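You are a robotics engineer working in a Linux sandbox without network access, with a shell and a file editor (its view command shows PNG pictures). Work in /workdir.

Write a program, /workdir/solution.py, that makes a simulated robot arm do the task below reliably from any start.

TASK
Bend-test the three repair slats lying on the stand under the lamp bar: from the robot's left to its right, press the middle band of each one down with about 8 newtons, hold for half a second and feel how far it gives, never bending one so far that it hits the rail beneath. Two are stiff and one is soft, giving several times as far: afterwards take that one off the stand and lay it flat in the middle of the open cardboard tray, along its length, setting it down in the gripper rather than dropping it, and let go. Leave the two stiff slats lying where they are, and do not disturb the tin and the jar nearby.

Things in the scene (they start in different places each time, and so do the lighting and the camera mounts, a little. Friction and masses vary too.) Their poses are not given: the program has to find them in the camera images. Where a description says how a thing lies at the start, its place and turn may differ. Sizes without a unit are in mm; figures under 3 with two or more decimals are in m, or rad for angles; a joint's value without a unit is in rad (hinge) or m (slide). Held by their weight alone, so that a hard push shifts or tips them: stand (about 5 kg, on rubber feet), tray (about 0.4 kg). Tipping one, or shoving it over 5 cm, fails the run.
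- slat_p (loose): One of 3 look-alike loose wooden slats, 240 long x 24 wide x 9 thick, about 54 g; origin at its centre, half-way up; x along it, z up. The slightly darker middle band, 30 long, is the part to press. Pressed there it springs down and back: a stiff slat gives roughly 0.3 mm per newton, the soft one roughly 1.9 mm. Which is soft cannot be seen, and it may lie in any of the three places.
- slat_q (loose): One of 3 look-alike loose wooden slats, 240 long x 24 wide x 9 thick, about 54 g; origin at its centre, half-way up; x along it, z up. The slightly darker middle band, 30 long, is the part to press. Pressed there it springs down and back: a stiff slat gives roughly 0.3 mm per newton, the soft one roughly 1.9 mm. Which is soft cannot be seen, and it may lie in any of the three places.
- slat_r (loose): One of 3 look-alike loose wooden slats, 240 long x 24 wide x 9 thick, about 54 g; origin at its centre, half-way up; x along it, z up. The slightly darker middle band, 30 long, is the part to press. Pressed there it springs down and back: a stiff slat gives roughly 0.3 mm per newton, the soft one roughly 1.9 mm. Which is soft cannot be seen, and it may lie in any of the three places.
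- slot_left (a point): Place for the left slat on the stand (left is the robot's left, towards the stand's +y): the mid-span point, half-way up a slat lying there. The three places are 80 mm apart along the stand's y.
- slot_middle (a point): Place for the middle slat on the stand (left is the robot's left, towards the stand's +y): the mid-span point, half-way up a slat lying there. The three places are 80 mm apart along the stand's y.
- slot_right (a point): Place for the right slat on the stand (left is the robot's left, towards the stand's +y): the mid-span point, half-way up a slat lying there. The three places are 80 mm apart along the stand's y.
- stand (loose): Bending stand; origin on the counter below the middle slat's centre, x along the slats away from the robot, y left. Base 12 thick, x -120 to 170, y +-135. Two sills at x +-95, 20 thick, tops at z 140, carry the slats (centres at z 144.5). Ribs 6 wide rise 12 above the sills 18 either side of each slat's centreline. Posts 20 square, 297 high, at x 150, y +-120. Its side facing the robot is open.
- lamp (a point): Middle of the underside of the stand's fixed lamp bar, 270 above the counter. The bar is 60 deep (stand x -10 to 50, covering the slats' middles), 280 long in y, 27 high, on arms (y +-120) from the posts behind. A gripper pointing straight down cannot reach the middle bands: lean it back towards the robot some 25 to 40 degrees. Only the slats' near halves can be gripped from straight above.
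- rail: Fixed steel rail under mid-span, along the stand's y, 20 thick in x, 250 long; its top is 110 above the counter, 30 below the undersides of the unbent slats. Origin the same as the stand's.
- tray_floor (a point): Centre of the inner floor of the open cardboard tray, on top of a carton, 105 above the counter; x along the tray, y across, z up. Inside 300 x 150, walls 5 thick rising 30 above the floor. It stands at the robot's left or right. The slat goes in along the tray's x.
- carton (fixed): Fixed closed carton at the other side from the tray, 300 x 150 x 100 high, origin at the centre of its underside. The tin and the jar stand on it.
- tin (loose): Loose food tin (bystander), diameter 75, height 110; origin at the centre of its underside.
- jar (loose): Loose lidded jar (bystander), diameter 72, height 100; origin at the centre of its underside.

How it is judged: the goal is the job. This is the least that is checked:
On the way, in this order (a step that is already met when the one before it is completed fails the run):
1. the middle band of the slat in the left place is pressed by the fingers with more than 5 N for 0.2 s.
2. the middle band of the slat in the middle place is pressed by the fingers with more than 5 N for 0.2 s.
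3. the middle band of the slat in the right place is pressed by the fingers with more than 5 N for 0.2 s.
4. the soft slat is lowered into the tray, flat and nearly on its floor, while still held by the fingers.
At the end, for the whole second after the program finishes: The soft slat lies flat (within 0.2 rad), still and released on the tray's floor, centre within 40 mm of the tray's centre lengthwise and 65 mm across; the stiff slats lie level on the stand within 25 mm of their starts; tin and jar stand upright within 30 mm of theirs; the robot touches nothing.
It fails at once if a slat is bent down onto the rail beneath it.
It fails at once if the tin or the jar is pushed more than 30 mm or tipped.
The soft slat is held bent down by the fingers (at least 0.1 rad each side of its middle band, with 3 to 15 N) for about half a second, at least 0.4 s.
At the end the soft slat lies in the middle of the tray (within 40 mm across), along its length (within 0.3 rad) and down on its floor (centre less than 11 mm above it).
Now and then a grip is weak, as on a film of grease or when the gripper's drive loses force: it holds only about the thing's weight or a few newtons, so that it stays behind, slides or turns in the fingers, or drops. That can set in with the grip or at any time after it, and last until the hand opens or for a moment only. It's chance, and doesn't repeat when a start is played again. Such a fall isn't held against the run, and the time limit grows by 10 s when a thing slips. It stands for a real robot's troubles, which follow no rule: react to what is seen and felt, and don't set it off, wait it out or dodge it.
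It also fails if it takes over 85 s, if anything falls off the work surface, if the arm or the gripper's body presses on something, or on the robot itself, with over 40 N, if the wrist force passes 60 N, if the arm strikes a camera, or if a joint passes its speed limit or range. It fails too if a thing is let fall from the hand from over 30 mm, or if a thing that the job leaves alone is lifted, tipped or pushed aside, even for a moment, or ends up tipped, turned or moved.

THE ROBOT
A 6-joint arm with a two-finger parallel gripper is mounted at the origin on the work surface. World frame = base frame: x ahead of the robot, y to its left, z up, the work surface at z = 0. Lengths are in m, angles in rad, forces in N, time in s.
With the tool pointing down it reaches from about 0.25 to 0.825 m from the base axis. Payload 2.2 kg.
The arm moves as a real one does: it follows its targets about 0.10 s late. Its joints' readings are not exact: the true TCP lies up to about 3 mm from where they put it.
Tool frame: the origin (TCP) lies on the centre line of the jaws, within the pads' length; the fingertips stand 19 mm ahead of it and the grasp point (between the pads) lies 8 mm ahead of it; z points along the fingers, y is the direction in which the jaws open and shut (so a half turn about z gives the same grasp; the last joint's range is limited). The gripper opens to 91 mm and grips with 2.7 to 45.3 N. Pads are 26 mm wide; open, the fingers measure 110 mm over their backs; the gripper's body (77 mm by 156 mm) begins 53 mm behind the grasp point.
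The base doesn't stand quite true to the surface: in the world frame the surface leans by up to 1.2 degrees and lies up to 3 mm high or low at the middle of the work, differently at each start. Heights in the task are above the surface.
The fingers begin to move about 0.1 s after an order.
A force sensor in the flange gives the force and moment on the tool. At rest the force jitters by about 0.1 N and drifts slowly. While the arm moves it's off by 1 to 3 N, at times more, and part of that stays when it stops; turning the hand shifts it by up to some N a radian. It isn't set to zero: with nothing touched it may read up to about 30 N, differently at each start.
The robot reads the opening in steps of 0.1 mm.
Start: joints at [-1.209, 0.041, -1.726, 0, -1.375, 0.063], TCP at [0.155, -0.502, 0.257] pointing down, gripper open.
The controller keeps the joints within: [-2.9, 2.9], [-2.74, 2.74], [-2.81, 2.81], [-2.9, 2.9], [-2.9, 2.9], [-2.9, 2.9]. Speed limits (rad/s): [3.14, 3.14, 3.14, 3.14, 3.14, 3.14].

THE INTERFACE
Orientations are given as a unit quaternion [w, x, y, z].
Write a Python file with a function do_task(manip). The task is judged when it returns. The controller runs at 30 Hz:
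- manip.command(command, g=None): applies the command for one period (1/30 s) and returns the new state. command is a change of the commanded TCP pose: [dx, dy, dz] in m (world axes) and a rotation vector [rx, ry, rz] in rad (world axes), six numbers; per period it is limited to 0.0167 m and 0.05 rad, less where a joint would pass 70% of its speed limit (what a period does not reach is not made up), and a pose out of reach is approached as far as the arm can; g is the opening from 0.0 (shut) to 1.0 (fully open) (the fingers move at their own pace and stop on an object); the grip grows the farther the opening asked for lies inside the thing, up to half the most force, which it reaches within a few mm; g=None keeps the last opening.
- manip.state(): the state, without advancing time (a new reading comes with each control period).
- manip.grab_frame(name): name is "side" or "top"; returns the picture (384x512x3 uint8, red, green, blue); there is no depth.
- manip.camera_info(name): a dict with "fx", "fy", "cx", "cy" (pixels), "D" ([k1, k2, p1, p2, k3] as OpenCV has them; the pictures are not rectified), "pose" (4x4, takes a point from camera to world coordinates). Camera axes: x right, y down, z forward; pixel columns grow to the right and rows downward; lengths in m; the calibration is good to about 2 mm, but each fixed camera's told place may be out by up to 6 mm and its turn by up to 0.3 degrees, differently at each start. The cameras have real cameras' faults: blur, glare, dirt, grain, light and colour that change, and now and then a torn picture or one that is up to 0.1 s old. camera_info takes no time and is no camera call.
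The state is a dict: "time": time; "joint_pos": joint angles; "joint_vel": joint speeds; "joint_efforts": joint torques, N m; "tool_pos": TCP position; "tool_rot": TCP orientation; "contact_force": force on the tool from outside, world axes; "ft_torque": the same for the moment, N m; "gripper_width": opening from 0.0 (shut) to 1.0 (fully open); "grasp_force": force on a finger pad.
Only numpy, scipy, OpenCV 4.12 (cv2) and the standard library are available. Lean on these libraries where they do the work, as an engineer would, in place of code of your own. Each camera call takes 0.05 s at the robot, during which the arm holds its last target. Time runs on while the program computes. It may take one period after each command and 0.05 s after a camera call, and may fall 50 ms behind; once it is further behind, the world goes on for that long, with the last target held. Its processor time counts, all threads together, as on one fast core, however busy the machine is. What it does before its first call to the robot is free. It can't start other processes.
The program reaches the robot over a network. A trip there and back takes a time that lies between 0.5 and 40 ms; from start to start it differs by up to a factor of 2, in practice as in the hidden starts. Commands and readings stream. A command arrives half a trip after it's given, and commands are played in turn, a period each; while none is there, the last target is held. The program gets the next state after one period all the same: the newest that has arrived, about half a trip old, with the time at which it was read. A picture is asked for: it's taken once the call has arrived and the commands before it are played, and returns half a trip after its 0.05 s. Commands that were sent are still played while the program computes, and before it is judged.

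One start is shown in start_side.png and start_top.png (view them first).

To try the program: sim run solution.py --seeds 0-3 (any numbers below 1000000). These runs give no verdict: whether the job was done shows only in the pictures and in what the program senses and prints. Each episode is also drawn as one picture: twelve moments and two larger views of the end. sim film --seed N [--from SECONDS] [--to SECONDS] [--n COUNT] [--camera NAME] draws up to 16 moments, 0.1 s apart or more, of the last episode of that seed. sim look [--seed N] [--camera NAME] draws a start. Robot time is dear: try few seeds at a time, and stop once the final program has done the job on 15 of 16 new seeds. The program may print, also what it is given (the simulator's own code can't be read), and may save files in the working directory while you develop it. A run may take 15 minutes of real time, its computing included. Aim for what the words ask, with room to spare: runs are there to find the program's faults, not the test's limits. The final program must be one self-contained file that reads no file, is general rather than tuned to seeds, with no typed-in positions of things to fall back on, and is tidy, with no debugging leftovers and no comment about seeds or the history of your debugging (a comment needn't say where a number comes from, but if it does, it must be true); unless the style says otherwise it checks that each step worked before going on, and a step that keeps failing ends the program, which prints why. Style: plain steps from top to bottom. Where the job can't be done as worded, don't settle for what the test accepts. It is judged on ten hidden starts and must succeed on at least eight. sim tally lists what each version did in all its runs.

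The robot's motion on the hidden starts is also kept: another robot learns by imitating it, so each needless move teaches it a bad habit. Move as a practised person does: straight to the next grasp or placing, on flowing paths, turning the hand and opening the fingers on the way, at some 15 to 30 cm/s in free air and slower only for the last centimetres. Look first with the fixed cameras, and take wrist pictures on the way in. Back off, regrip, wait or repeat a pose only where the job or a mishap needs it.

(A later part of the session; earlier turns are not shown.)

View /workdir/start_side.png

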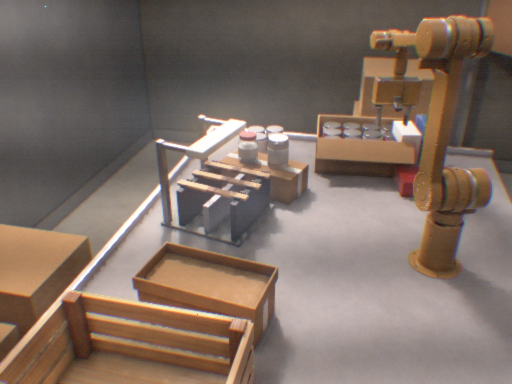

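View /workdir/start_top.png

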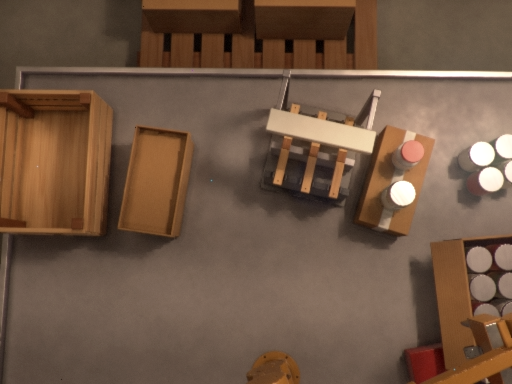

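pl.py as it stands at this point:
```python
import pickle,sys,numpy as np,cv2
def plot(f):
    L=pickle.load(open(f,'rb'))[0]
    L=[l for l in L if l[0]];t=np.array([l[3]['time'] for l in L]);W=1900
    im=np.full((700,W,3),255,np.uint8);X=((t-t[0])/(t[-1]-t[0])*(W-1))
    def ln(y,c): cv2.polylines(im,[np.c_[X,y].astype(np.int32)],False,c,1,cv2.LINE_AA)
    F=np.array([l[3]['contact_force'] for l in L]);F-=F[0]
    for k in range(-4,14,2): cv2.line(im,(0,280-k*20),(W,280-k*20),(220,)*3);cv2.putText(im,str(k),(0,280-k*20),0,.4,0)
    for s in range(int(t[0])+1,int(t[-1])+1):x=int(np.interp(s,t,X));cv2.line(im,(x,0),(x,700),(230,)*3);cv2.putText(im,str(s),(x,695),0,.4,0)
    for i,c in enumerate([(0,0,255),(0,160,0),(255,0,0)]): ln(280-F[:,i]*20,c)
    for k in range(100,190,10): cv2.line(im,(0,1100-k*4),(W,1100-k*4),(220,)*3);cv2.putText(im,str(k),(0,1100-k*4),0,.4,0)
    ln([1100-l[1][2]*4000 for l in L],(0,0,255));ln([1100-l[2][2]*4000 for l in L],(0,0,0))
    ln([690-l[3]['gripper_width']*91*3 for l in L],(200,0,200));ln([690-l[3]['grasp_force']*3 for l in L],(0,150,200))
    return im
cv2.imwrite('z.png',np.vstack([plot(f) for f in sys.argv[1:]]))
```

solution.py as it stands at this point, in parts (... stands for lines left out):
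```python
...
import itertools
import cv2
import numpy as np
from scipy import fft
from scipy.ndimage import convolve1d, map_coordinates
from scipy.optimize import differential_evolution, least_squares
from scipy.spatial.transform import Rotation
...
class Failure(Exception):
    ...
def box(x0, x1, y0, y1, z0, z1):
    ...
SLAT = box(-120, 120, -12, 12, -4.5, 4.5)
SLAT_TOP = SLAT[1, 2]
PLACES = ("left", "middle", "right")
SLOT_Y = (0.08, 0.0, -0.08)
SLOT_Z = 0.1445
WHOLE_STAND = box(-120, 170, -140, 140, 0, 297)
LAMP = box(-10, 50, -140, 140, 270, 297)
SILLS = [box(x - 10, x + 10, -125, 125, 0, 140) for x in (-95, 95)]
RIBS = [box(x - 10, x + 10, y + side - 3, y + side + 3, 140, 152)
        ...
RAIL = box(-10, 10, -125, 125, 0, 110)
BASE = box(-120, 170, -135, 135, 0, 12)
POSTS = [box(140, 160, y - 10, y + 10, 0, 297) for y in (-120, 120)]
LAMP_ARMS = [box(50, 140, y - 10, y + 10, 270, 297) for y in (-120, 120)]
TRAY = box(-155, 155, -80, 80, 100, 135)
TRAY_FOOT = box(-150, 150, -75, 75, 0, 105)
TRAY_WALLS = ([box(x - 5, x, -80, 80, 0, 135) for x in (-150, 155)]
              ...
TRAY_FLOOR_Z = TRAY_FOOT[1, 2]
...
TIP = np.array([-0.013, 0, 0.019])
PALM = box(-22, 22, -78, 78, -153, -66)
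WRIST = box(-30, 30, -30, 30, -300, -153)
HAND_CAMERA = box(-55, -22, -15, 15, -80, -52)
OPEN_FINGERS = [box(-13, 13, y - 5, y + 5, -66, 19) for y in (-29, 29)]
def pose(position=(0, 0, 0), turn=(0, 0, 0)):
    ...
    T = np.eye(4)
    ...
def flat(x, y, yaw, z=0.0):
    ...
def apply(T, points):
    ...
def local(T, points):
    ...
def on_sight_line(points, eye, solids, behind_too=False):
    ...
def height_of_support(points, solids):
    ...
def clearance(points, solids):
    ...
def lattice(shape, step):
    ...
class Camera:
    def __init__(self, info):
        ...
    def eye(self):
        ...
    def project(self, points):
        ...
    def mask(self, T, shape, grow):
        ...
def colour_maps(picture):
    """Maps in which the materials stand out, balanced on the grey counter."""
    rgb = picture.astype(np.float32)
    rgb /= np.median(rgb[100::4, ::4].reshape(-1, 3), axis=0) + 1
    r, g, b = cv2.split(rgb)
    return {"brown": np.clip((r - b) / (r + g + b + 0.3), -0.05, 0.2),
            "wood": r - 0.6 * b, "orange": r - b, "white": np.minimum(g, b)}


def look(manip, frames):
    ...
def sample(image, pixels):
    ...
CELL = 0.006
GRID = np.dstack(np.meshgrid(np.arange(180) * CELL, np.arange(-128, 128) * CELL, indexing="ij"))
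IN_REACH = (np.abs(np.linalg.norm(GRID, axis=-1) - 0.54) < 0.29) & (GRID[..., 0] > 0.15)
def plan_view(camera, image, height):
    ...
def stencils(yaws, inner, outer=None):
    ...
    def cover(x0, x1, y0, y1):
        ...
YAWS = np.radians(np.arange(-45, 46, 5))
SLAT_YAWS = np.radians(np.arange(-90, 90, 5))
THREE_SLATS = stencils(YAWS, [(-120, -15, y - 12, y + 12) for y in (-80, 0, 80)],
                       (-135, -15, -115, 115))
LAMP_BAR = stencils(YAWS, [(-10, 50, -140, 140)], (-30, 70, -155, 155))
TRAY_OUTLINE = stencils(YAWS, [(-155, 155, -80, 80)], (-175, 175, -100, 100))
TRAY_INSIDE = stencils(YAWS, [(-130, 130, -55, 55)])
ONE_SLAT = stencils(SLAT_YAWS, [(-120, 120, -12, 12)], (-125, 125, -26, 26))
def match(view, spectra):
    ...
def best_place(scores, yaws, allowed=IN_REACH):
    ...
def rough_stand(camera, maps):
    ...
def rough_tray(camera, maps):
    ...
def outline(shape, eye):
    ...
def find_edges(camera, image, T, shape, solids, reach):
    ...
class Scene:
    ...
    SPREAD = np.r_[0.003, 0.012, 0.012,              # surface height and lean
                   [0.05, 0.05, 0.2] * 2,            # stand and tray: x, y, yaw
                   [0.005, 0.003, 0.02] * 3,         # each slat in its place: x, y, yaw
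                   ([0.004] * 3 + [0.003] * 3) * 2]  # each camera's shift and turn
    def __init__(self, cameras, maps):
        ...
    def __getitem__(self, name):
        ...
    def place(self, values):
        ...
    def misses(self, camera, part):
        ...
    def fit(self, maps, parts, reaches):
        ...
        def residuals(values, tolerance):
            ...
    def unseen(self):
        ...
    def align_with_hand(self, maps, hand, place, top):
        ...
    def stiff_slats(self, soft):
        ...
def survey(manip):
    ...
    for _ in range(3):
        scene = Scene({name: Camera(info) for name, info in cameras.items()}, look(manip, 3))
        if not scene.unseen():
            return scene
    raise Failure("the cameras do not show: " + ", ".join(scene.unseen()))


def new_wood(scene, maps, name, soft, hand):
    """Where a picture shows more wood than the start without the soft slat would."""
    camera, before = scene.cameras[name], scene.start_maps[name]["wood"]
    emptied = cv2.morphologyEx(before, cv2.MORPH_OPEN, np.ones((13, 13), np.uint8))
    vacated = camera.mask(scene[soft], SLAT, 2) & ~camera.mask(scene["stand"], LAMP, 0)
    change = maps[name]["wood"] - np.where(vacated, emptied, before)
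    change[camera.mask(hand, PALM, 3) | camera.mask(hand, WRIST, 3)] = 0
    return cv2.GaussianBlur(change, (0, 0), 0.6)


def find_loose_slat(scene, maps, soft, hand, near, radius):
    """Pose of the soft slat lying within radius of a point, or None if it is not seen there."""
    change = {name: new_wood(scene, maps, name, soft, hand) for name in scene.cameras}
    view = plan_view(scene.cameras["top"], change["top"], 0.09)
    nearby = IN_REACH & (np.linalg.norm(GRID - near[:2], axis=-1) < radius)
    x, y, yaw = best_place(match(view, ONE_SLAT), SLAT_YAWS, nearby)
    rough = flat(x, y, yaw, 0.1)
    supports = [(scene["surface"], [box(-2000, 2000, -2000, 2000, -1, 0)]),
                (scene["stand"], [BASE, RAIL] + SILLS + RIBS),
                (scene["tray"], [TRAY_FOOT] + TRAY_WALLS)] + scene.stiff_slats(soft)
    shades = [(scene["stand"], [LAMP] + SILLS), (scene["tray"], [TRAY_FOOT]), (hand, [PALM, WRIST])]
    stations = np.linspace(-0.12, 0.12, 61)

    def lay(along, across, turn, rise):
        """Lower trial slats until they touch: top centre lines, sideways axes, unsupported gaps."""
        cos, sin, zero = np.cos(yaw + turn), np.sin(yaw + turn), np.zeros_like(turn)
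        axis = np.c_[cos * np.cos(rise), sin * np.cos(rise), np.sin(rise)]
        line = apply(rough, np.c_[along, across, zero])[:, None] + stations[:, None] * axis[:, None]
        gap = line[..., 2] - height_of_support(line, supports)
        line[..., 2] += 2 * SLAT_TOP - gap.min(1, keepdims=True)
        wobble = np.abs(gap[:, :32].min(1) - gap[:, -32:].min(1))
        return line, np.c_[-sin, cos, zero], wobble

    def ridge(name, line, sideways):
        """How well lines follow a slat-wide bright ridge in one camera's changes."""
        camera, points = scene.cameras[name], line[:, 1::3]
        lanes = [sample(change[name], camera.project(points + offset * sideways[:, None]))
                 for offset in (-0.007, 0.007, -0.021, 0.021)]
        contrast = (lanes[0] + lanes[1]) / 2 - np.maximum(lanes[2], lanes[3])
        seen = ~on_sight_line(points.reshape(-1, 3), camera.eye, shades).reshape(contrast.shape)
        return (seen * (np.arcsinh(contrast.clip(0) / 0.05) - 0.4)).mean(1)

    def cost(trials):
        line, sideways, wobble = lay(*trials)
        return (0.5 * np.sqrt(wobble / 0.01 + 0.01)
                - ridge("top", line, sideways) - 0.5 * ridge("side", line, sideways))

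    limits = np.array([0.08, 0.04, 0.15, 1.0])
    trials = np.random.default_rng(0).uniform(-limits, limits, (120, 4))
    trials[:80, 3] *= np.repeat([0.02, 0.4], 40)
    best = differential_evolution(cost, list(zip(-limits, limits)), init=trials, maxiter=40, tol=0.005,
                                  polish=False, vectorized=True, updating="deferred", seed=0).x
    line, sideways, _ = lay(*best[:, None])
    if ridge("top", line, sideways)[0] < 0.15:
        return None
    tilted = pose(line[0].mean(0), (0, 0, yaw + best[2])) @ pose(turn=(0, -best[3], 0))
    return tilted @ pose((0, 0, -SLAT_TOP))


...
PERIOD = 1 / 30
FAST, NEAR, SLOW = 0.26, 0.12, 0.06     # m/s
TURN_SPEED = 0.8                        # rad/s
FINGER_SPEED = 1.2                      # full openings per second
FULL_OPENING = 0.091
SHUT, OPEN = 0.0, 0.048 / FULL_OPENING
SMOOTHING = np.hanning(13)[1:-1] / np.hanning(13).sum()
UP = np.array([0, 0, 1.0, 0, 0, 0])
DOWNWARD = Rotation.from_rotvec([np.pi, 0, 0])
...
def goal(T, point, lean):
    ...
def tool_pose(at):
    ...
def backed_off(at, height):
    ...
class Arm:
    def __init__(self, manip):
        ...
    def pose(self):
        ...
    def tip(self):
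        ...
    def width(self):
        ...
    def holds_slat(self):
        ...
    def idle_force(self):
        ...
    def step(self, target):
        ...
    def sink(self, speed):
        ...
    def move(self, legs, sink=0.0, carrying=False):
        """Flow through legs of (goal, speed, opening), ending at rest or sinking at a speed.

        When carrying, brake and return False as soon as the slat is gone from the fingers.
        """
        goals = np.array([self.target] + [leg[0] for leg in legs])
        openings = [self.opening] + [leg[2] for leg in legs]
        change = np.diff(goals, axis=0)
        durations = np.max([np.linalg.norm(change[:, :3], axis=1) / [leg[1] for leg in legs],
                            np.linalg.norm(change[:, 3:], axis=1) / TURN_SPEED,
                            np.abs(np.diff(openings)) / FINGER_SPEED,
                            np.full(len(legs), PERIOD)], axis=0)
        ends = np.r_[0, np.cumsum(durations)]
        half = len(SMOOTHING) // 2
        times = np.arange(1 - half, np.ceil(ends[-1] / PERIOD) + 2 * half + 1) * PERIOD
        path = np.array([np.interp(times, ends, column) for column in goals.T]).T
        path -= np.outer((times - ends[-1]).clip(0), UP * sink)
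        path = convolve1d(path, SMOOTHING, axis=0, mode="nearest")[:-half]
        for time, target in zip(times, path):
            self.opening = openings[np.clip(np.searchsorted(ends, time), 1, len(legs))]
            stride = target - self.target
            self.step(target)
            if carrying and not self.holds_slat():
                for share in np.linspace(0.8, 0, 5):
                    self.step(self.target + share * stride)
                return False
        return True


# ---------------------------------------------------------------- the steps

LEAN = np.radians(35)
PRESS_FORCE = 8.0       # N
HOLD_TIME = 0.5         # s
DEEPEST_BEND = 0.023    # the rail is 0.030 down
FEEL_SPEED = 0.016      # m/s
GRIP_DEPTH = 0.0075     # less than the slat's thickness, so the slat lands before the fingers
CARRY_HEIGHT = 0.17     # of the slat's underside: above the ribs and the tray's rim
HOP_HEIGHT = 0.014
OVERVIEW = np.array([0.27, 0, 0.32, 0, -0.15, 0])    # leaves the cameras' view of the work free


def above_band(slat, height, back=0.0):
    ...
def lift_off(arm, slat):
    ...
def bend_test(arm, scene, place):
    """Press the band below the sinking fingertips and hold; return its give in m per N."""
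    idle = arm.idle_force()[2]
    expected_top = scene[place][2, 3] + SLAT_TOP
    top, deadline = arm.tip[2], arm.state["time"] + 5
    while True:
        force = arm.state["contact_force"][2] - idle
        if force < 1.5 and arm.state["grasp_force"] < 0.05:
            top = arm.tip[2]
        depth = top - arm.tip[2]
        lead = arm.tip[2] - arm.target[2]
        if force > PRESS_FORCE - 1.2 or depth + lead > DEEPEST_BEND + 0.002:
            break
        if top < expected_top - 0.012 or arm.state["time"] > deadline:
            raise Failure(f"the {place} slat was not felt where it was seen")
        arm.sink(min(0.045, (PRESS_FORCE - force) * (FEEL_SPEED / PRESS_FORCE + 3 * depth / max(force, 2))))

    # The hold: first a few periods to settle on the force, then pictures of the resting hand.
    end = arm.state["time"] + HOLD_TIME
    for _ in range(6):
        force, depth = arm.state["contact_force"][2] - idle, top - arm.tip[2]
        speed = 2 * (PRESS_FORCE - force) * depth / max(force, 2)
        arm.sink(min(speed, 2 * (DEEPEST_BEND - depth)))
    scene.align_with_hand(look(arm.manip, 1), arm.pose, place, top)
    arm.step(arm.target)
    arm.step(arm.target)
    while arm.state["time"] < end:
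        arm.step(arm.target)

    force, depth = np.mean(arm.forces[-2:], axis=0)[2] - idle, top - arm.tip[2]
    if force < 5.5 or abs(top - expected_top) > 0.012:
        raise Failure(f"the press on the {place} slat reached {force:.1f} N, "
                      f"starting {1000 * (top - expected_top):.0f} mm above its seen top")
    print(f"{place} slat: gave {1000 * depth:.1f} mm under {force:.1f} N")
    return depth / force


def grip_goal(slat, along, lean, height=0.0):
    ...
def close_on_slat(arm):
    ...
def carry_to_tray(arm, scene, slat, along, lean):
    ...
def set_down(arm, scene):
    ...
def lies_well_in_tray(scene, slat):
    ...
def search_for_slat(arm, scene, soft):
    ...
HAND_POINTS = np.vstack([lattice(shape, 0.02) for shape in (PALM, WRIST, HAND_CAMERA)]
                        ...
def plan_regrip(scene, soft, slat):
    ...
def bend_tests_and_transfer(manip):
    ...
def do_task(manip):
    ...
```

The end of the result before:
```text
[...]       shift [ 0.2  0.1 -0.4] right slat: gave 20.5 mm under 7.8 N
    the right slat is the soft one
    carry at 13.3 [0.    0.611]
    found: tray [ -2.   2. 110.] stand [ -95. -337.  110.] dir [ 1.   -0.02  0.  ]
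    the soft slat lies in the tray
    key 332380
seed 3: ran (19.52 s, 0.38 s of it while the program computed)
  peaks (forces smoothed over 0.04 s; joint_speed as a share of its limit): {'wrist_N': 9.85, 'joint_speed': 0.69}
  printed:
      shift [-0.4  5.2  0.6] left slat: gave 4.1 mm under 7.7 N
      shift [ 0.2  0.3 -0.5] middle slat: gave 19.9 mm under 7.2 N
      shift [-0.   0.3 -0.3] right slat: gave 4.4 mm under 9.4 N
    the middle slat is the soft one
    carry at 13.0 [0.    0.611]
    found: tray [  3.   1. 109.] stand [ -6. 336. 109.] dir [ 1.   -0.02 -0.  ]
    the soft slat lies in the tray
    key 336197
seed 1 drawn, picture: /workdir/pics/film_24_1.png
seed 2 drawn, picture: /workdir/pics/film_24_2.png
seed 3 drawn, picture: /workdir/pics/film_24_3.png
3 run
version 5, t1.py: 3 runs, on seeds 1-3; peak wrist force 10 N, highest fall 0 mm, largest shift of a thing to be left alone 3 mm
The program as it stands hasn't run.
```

```bash
cd /workdir; cat > an.py <<'E'
import pickle,sys,numpy as np
np.set_printoptions(suppress=True,linewidth=200)
for k in sys.argv[1:]:
    L=pickle.load(open(f'runs/{k}.pkl','rb'))[0]
    V=np.abs([l[3]['joint_vel'] for l in L]);i=V.max(1).argmax();Q=np.array([l[3]['joint_pos'] for l in L])
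    print(k,V.max(0).round(2),'at',L[i][3]['time'],Q[i].round(2),'min|q5|',abs(Q[:,4]).min().round(2),'end err',((L[-1][2]-L[-1][1][:3])*1e3).round(1))
    on=False
    for l in L:
        c=l[3]['grasp_force']>.05 and l[3]['gripper_width']<.05
        if c and not on: p0=l[2];tr=[]
        if c: tr.append(np.r_[(l[2]-p0)*1e3,l[3]['grasp_force']*2,l[3]['time']])
        if on and not c:
            tr=np.array(tr);j=tr[:,3].argmax();hi=tr[tr[:,3]>.85*tr[j,3],4];print('  peak',tr[j,:4].round(1),'end',tr[-3:,:2].round(1).tolist(),'contact %.2f hold %.2f'%(tr[-1,4]-tr[0,4],hi[-1]-hi[0]))
        on=c
E
python3 an.py 364691 332380 336197; python3 pl.py runs/364691.pkl runs/336197.pkl
cat > fv.py <<'E'
import pickle,sys
from solution import *
def replay(k):
    L,S,info,F,C=pickle.load(open(f'runs/{k}.pkl','rb'))
    mp=lambda fr:{n:colour_maps(np.mean([f for m,f in fr if m==n],0)) for n in('top','side')}
    sc=Scene({n:Camera(info[n]) for n in('top','side')},mp(S[:6]));sc.values=C['scene'][0];sc.place(sc.values)
    for n,soft,hand,near,rad,T in F:
        fr=S[n-(4 if rad<.1 else 6):n];yield sc,mp(fr),fr,soft,hand,near,rad
if __name__=='__main__':
  import time;o=[]
  for k in sys.argv[1:]:
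    for sc,maps,fr,soft,hand,near,rad in list(replay(k))[:2]:
        t=time.time();T=find_loose_slat(sc,maps,soft,hand,near,rad);print(k,round(time.time()-t,2),None if T is None else (local(sc['tray'],T[:3,3])*1e3).round());row=[]
        for n,c in sc.cameras.items():
            im=np.mean([f for m,f in fr if m==n],0)[:,:,::-1].astype(np.uint8);ch=np.dstack([np.clip(128+300*new_wood(sc,maps,n,soft,hand),0,255).astype(np.uint8)]*3)
            u,v=c.project(near if T is None else T[:3,3]).astype(int)
            for j,a in enumerate((im,ch)):
                a=cv2.resize(np.pad(a,((200,200),(200,200),(0,0)))[v+140:v+260,u+125:u+275],None,fx=3,fy=3,interpolation=cv2.INTER_CUBIC)
                if T is not None and j: cv2.polylines(a,[((c.project(apply(T,[[-.12,-.012,.0045],[.12,-.012,.0045],[.12,.012,.0045],[-.12,.012,.0045]]))-[u-75,v-60]+.5)*3).astype(np.int32)],True,(0,0,255))
                row.append(a)
        o.append(np.hstack(row))
  cv2.imwrite('z2.png',np.vstack(o))
E
python3 fv.py 364691 332380 336197
```

View /workdir/z.png

View /workdir/z2.png

```text
364691 [1.18 0.67 0.53 0.98 0.56 1.59] at 14.6167 [ 0.31 -0.14 -2.13 -0.09 -0.56  0.17] min|q5| 0.48 end err [-0.   2.3  2.8]
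  peak [ 0.4  0.1 -3.8  8.3] end [[-0.3, -0.5], [-0.8, -0.8], [-1.4, -1.5]] contact 1.25 hold 0.88
  peak [ 0.2 -0.  -3.6  8.3] end [[-0.7, 0.4], [-1.3, 0.4], [-2.2, 0.4]] contact 1.23 hold 0.89
  peak [ -0.3  -0.1 -18.9   7.3] end [[-3.0, -0.0], [-3.3, -0.1], [-3.4, -0.1]] contact 1.58 hold 0.98
332380 [0.85 0.66 0.57 0.52 0.62 0.82] at 2.2667 [-0.31 -0.71 -2.26 -0.06 -1.26  0.21] min|q5| 0.45 end err [ 2.5 -1.4  1.4]
  peak [ 1.1  0.4 -3.2  7.7] end [[0.7, -0.0], [0.4, -0.2], [-0.1, -0.7]] contact 1.26 hold 0.89
  peak [ 2.1  0.7 -4.2  9.5] end [[1.4, 0.3], [0.8, 0.1], [0.0, 0.1]] contact 1.33 hold 0.89
  peak [ -0.5  -0.2 -20.    7.7] end [[-3.4, 0.3], [-3.8, 0.3], [-3.9, 0.2]] contact 1.59 hold 0.96
336197 [1.03 0.73 0.63 1.34 0.75 2.18] at 13.9 [ 0.33 -0.52 -2.43 -0.12 -0.61  0.2 ] min|q5| 0.49 end err [ 2.3 -3.5 -3.1]
  peak [ 1.5  0.4 -3.7  7.7] end [[1.1, 0.1], [0.7, -0.2], [0.2, -0.8]] contact 1.33 hold 0.92
  peak [ -0.2   0.2 -18.9   7.3] end [[-2.8, 0.4], [-3.1, 0.4], [-3.2, 0.4]] contact 1.53 hold 0.92
  peak [ 0.3 -0.1 -3.6  9.5] end [[-0.5, -0.1], [-1.2, -0.1], [-2.1, -0.0]] contact 1.26 hold 0.89
364691 0.5 None
364691 0.5 None
332380 0.41 [ -2.   2. 110.]
336197 0.37 [  3.   1. 109.]
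```

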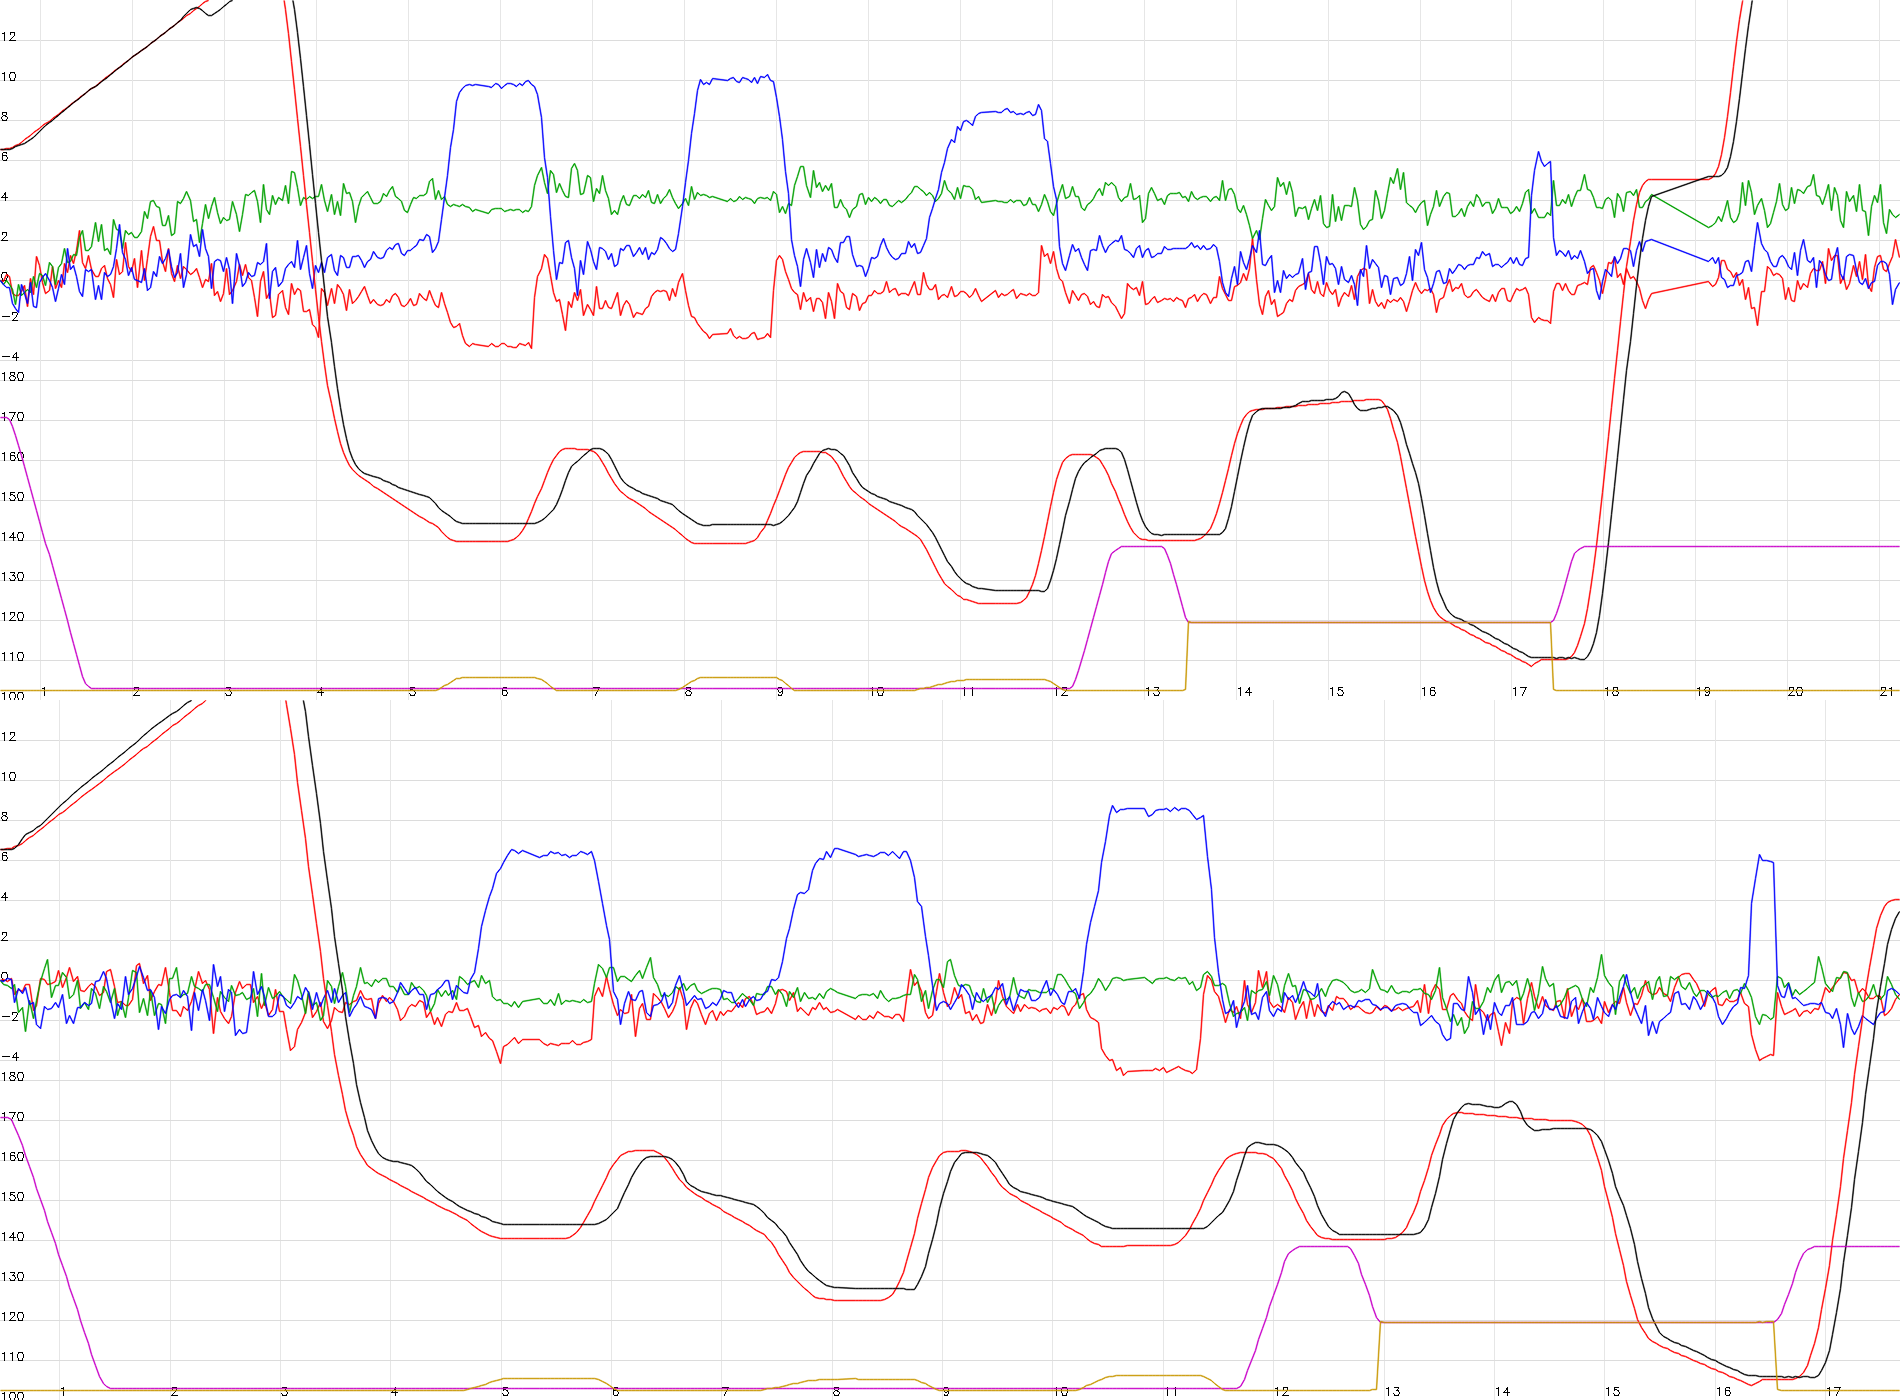

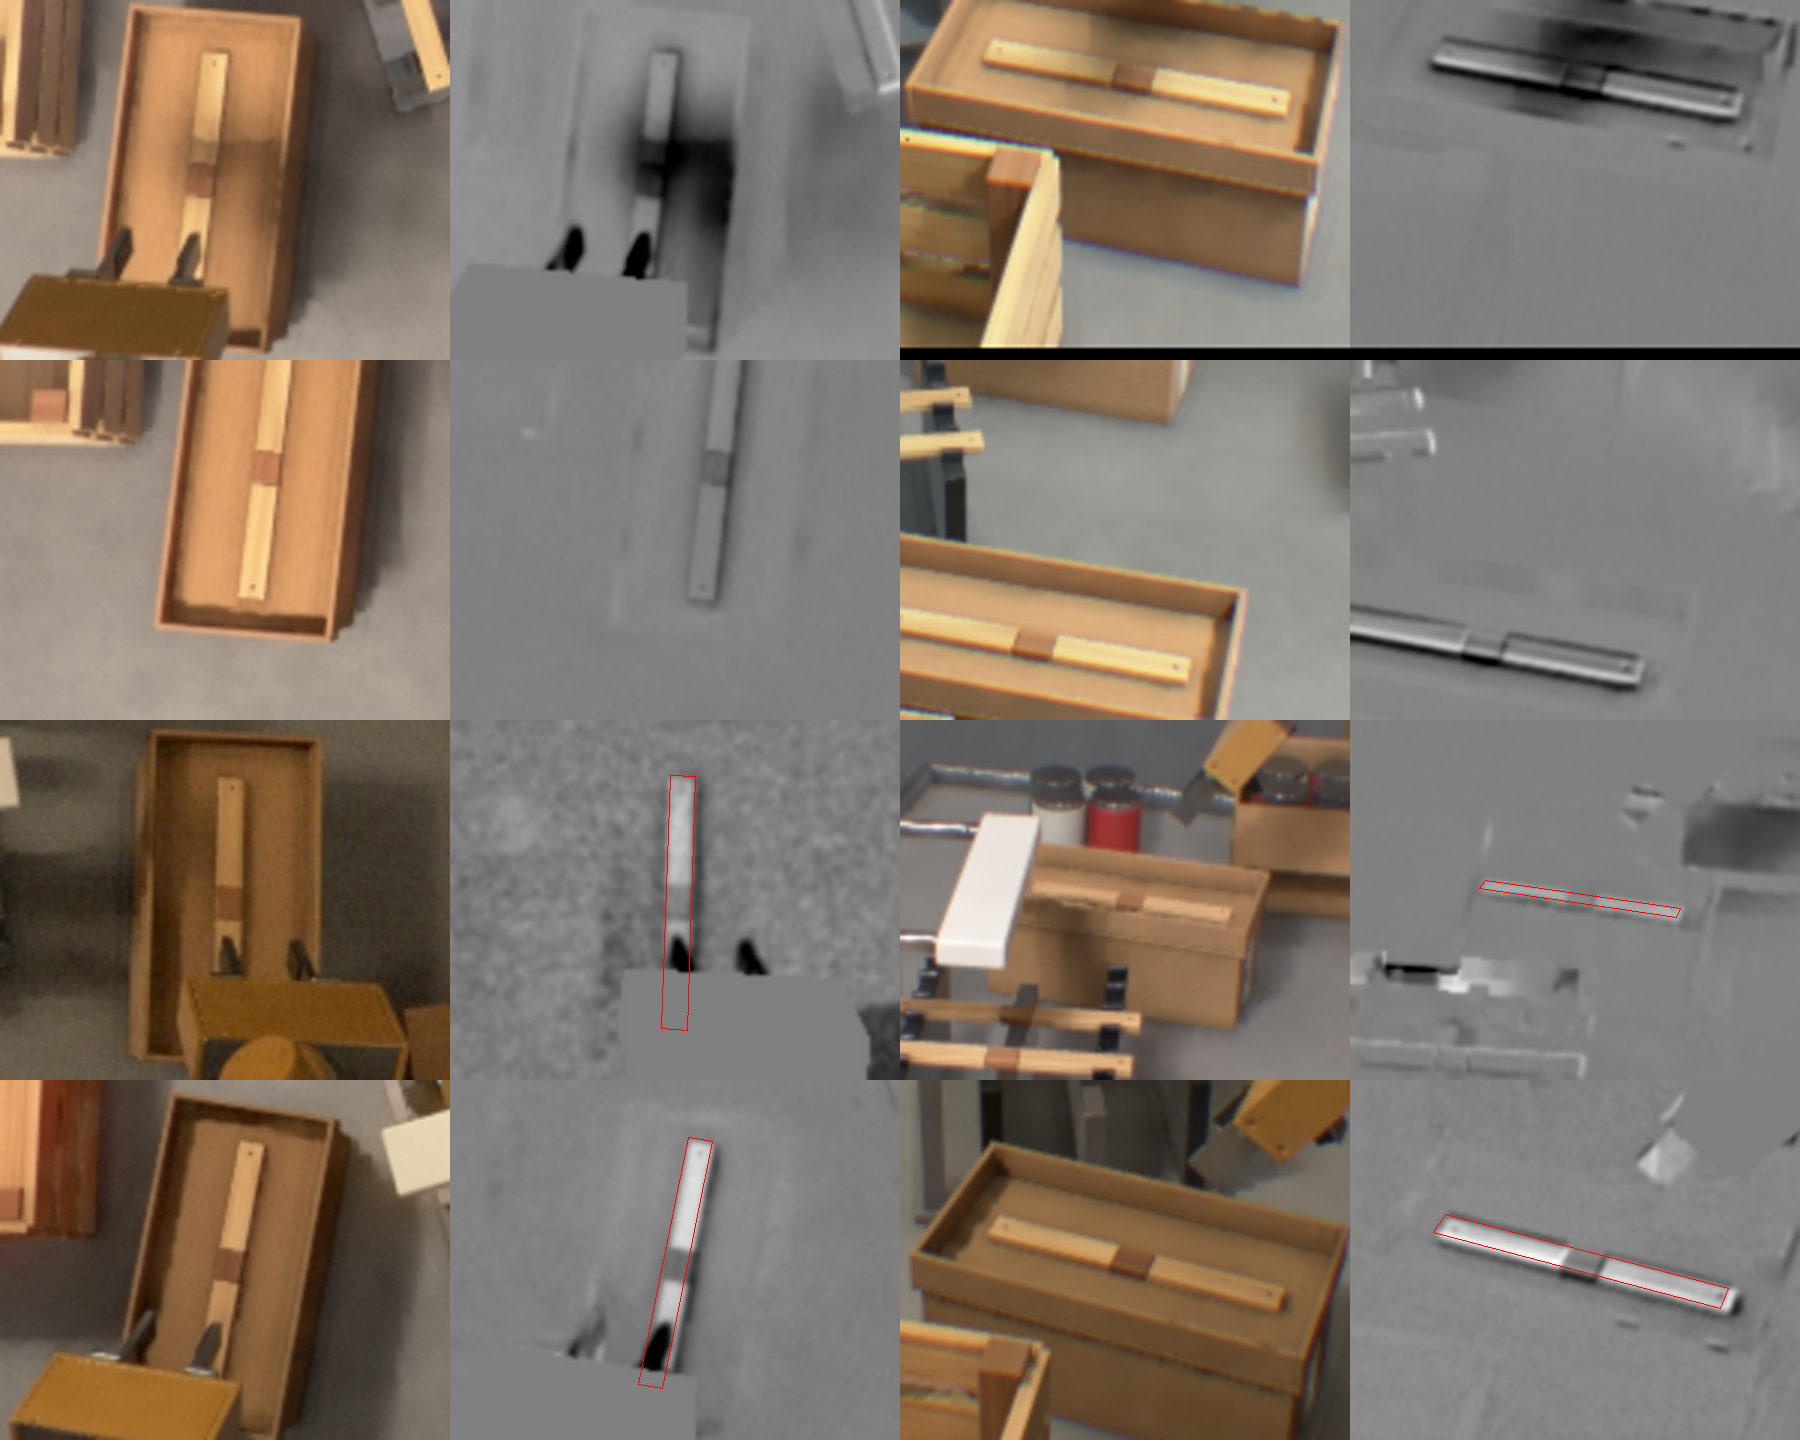

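```bash
cd /workdir; python3 - <<'E'
t=open('solution.py').read()
def rep(a,b):
    global t
    assert t.count(a)==1,a
    t=t.replace(a,b)
rep('"orange": r - b, "white": np.minimum(g, b)}','"orange": r - b, "white": np.minimum(g, b), "bright": g}')
a=t.index('def new_wood');b=t.index('def find_loose_slat')
t=t[:a]+'''def new_wood(scene, maps, name, soft, hand):
    """Where a picture shows more wood than the start without the soft slat would.

    Against grey a slat stands out by its colour, against cardboard by its brightness.
    """
    camera, start, now = scene.cameras[name], scene.start_maps[name], maps[name]
    vacated = camera.mask(scene[soft], SLAT, 2) & ~camera.mask(scene["stand"], LAMP, 0)
    emptied = cv2.morphologyEx(start["wood"], cv2.MORPH_OPEN, np.ones((13, 13), np.uint8))
    cardboard = np.clip(cv2.blur(start["brown"], (3, 3)) / 0.04 - 0.75, 0, 1) * ~vacated
    change = (cardboard * (now["bright"] - start["bright"])
              + (1 - cardboard) * (now["wood"] - np.where(vacated, emptied, start["wood"])))
    change[camera.mask(hand, PALM, 3) | camera.mask(hand, WRIST, 3)] = 0
    return cv2.GaussianBlur(change, (0, 0), 0.6)


'''+t[b:]
rep('''(scene["tray"], [TRAY_FOOT]), (hand, [PALM, WRIST])]''','''(scene["tray"], [TRAY_FOOT]),
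              (hand, [PALM, WRIST] + OPEN_FINGERS)]''')
rep('''        durations = np.max(''','''        wrists = np.array([apply(tool_pose(at), WRIST[0] * [0, 0, 1]) for at in goals])
        twist = np.diff(np.arctan2(wrists[:, 1], wrists[:, 0]) - goals[:, 3])    # hand against arm
        durations = np.max(''')
rep('''                            np.abs(np.diff(openings))''','''                            np.abs(twist) / TURN_SPEED,
                            np.abs(np.diff(openings))''')
rep('PRESS_FORCE - 1.2 or','PRESS_FORCE - 1 or')
rep('''        arm.sink(min(0.045, (PRESS_FORCE - force) * (FEEL_SPEED / PRESS_FORCE + 3 * depth / max(force, 2))))
''','''        softness = max(depth / max(force, 2) - 0.0005, 0)
        arm.sink(min(0.045, (PRESS_FORCE - force) * (FEEL_SPEED / PRESS_FORCE + 4 * softness)))
''')
rep('''    end = arm.state["time"] + HOLD_TIME
    for _ in range(6):''','''    end = arm.state["time"] + HOLD_TIME - RELEASE_LAG
    for _ in range(3):''')
rep('''    scene.align_with_hand(look(arm.manip, 1), arm.pose, place, top)
    arm.step(arm.target)
    arm.step(arm.target)
''','''    maps = look(arm.manip, 1)
    arm.step(arm.target)
    scene.align_with_hand(maps, arm.pose, place, top)
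''')
rep('DEEPEST_BEND = ','RELEASE_LAG = 0.15      # s that a press lasts after the order to lift\nDEEPEST_BEND = ')
rep('GRIP_DEPTH = 0.0075 ','GRIP_DEPTH = 0.008  ')
open('solution.py','w').write(t)
E
python3 fv.py 364691 332380 336197
cat > sweep.py <<'E'
from solution import *
import solution as S, k
np.set_printoptions(suppress=True,linewidth=200,precision=2)
rng=np.random.default_rng(1)
q0=np.array([-1.209,0.041,-1.726,0,-1.375,0.063])
class A(Arm):
    def __init__(s):
        p,r,_=k.fk(q0);s.state={'tool_pos':p,'tool_rot':np.roll(r.as_quat(),1),'gripper_width':1,'contact_force':np.zeros(3)}
        class M: state=lambda:s.state
        Arm.__init__(s,M);s.path=[]
    def step(s,t): s.target=t;s.path.append(t)
    def holds_slat(s):return True
def one(seed):
    rng=np.random.default_rng(seed)
    while 1:
        st=flat(rng.uniform(.46,.71),rng.uniform(-.14,.14),rng.uniform(-.38,.38));tr=flat(rng.uniform(.33,.6),rng.choice([-1,1])*rng.uniform(.23,.42),rng.uniform(-.3,.3))
        if clearance(apply(tr,lattice(TRAY,.02)),[(st,[WHOLE_STAND])])>.02:break
    sc={'stand':st,'tray':tr};[sc.update({p:st@flat(0,y,0,SLOT_Z)}) for p,y in zip(PLACES,SLOT_Y)]
    a=A();f=above_band(sc['left'],.012)
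    a.move([(backed_off(f,.13),FAST,0),(backed_off(f,.02),FAST,0),(f,NEAR,0)]);n0=len(a.path)
    soft=PLACES[rng.integers(3)]
    a.move([(above_band(sc['right'],.014),.18,0)]);a.move([(above_band(sc[soft],.014),.18,0),(grip_goal(sc[soft],0,LEAN),SLOW,0)]);n1=len(a.path)
    hold=np.linalg.inv(tool_pose(a.target))@sc[soft]
    carry_to_tray(a,sc,sc[soft],0,LEAN)
    q=q0;Q=[]
    for t in a.path[::3]:
        T=tool_pose(t);q=k.ik(T[:3,3],Rotation.from_matrix(T[:3,:3]),q);Q.append(q)
    V=np.abs(np.diff(Q,axis=0)).max(1)*10
    ch=[clearance(apply(tool_pose(t),HAND_POINTS),[(st,[LAMP]+POSTS+LAMP_ARMS)]) for t in a.path]
    sp=lattice(SLAT,.01)
    cs=[clearance(apply(tool_pose(t)@hold,sp),[(st,POSTS+[LAMP]),(tr,TRAY_WALLS)]+[(sc[p],[SLAT]) for p in PLACES if p!=soft]) for t in a.path[n1:]]
    return [V[:n0//3].max(),V[n0//3:].max(),np.abs(Q).max(),min(ch[:n0])*1e3,min(ch[n0:n1])*1e3,min(ch[n1:])*1e3,min(cs)*1e3,(len(a.path)-n1)/30,*st[:2,3],*tr[:2,3]]
from multiprocessing import Pool
r=np.array(Pool(4).map(one,range(200)));print(r.min(0),np.median(r,0),r.max(0),sep='\n');print(r[np.argsort(-r[:,1])[:8]]);print(r[np.argsort(r[:,5])[:4]])
E
OMP_NUM_THREADS=1 OPENBLAS_NUM_THREADS=1 python3 sweep.py
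```

```text
364691 0.59 [ -1.  -1. 109.]
364691 0.46 [ -0.  -1. 110.]
332380 0.53 [ -2.   3. 110.]
336197 0.52 [  1.  -1. 110.]
[ 0.57  0.48  2.08 19.33 20.02 15.51 21.    1.9   0.46 -0.13  0.33 -0.42]
[ 0.75  1.03  2.29 19.35 20.02 28.21 21.    2.73  0.6   0.01  0.46  0.23]
[ 1.17  1.6   2.61 19.41 20.02 28.63 26.91  4.23  0.71  0.14  0.6   0.42]
[[ 0.9   1.6   2.31 19.39 20.02 27.85 21.    3.43  0.59  0.13  0.59 -0.31]
 [ 1.03  1.56  2.47 19.34 20.02 27.85 21.    3.07  0.5   0.07  0.44 -0.33]
 [ 0.6   1.56  2.33 19.36 20.02 28.01 21.    3.5   0.61 -0.06  0.39  0.36]
 [ 0.93  1.56  2.39 19.41 20.02 28.13 21.    3.7   0.57  0.12  0.35 -0.37]
 [ 0.86  1.54  2.27 19.33 20.02 27.85 21.    3.33  0.62  0.14  0.47 -0.27]
 [ 0.6   1.53  2.28 19.37 20.02 28.21 26.91  3.3   0.67 -0.13  0.38  0.36]
 [ 0.59  1.51  2.38 19.33 20.02 28.25 26.91  2.4   0.68 -0.03  0.45  0.23]
 [ 0.79  1.5   2.18 19.33 20.02 27.85 21.    3.37  0.64  0.05  0.52 -0.32]]
[[ 0.75  0.87  2.41 19.33 20.02 15.51 26.91  2.23  0.47 -0.11  0.59 -0.4 ]
 [ 0.78  1.39  2.45 19.35 20.02 20.03 21.    2.77  0.49  0.01  0.47  0.28]
 [ 0.94  1.32  2.44 19.35 20.02 21.13 21.    3.73  0.48 -0.06  0.58 -0.37]
 [ 0.75  1.18  2.56 19.33 20.02 22.53 26.91  3.13  0.47 -0.06  0.58  0.3 ]]
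```

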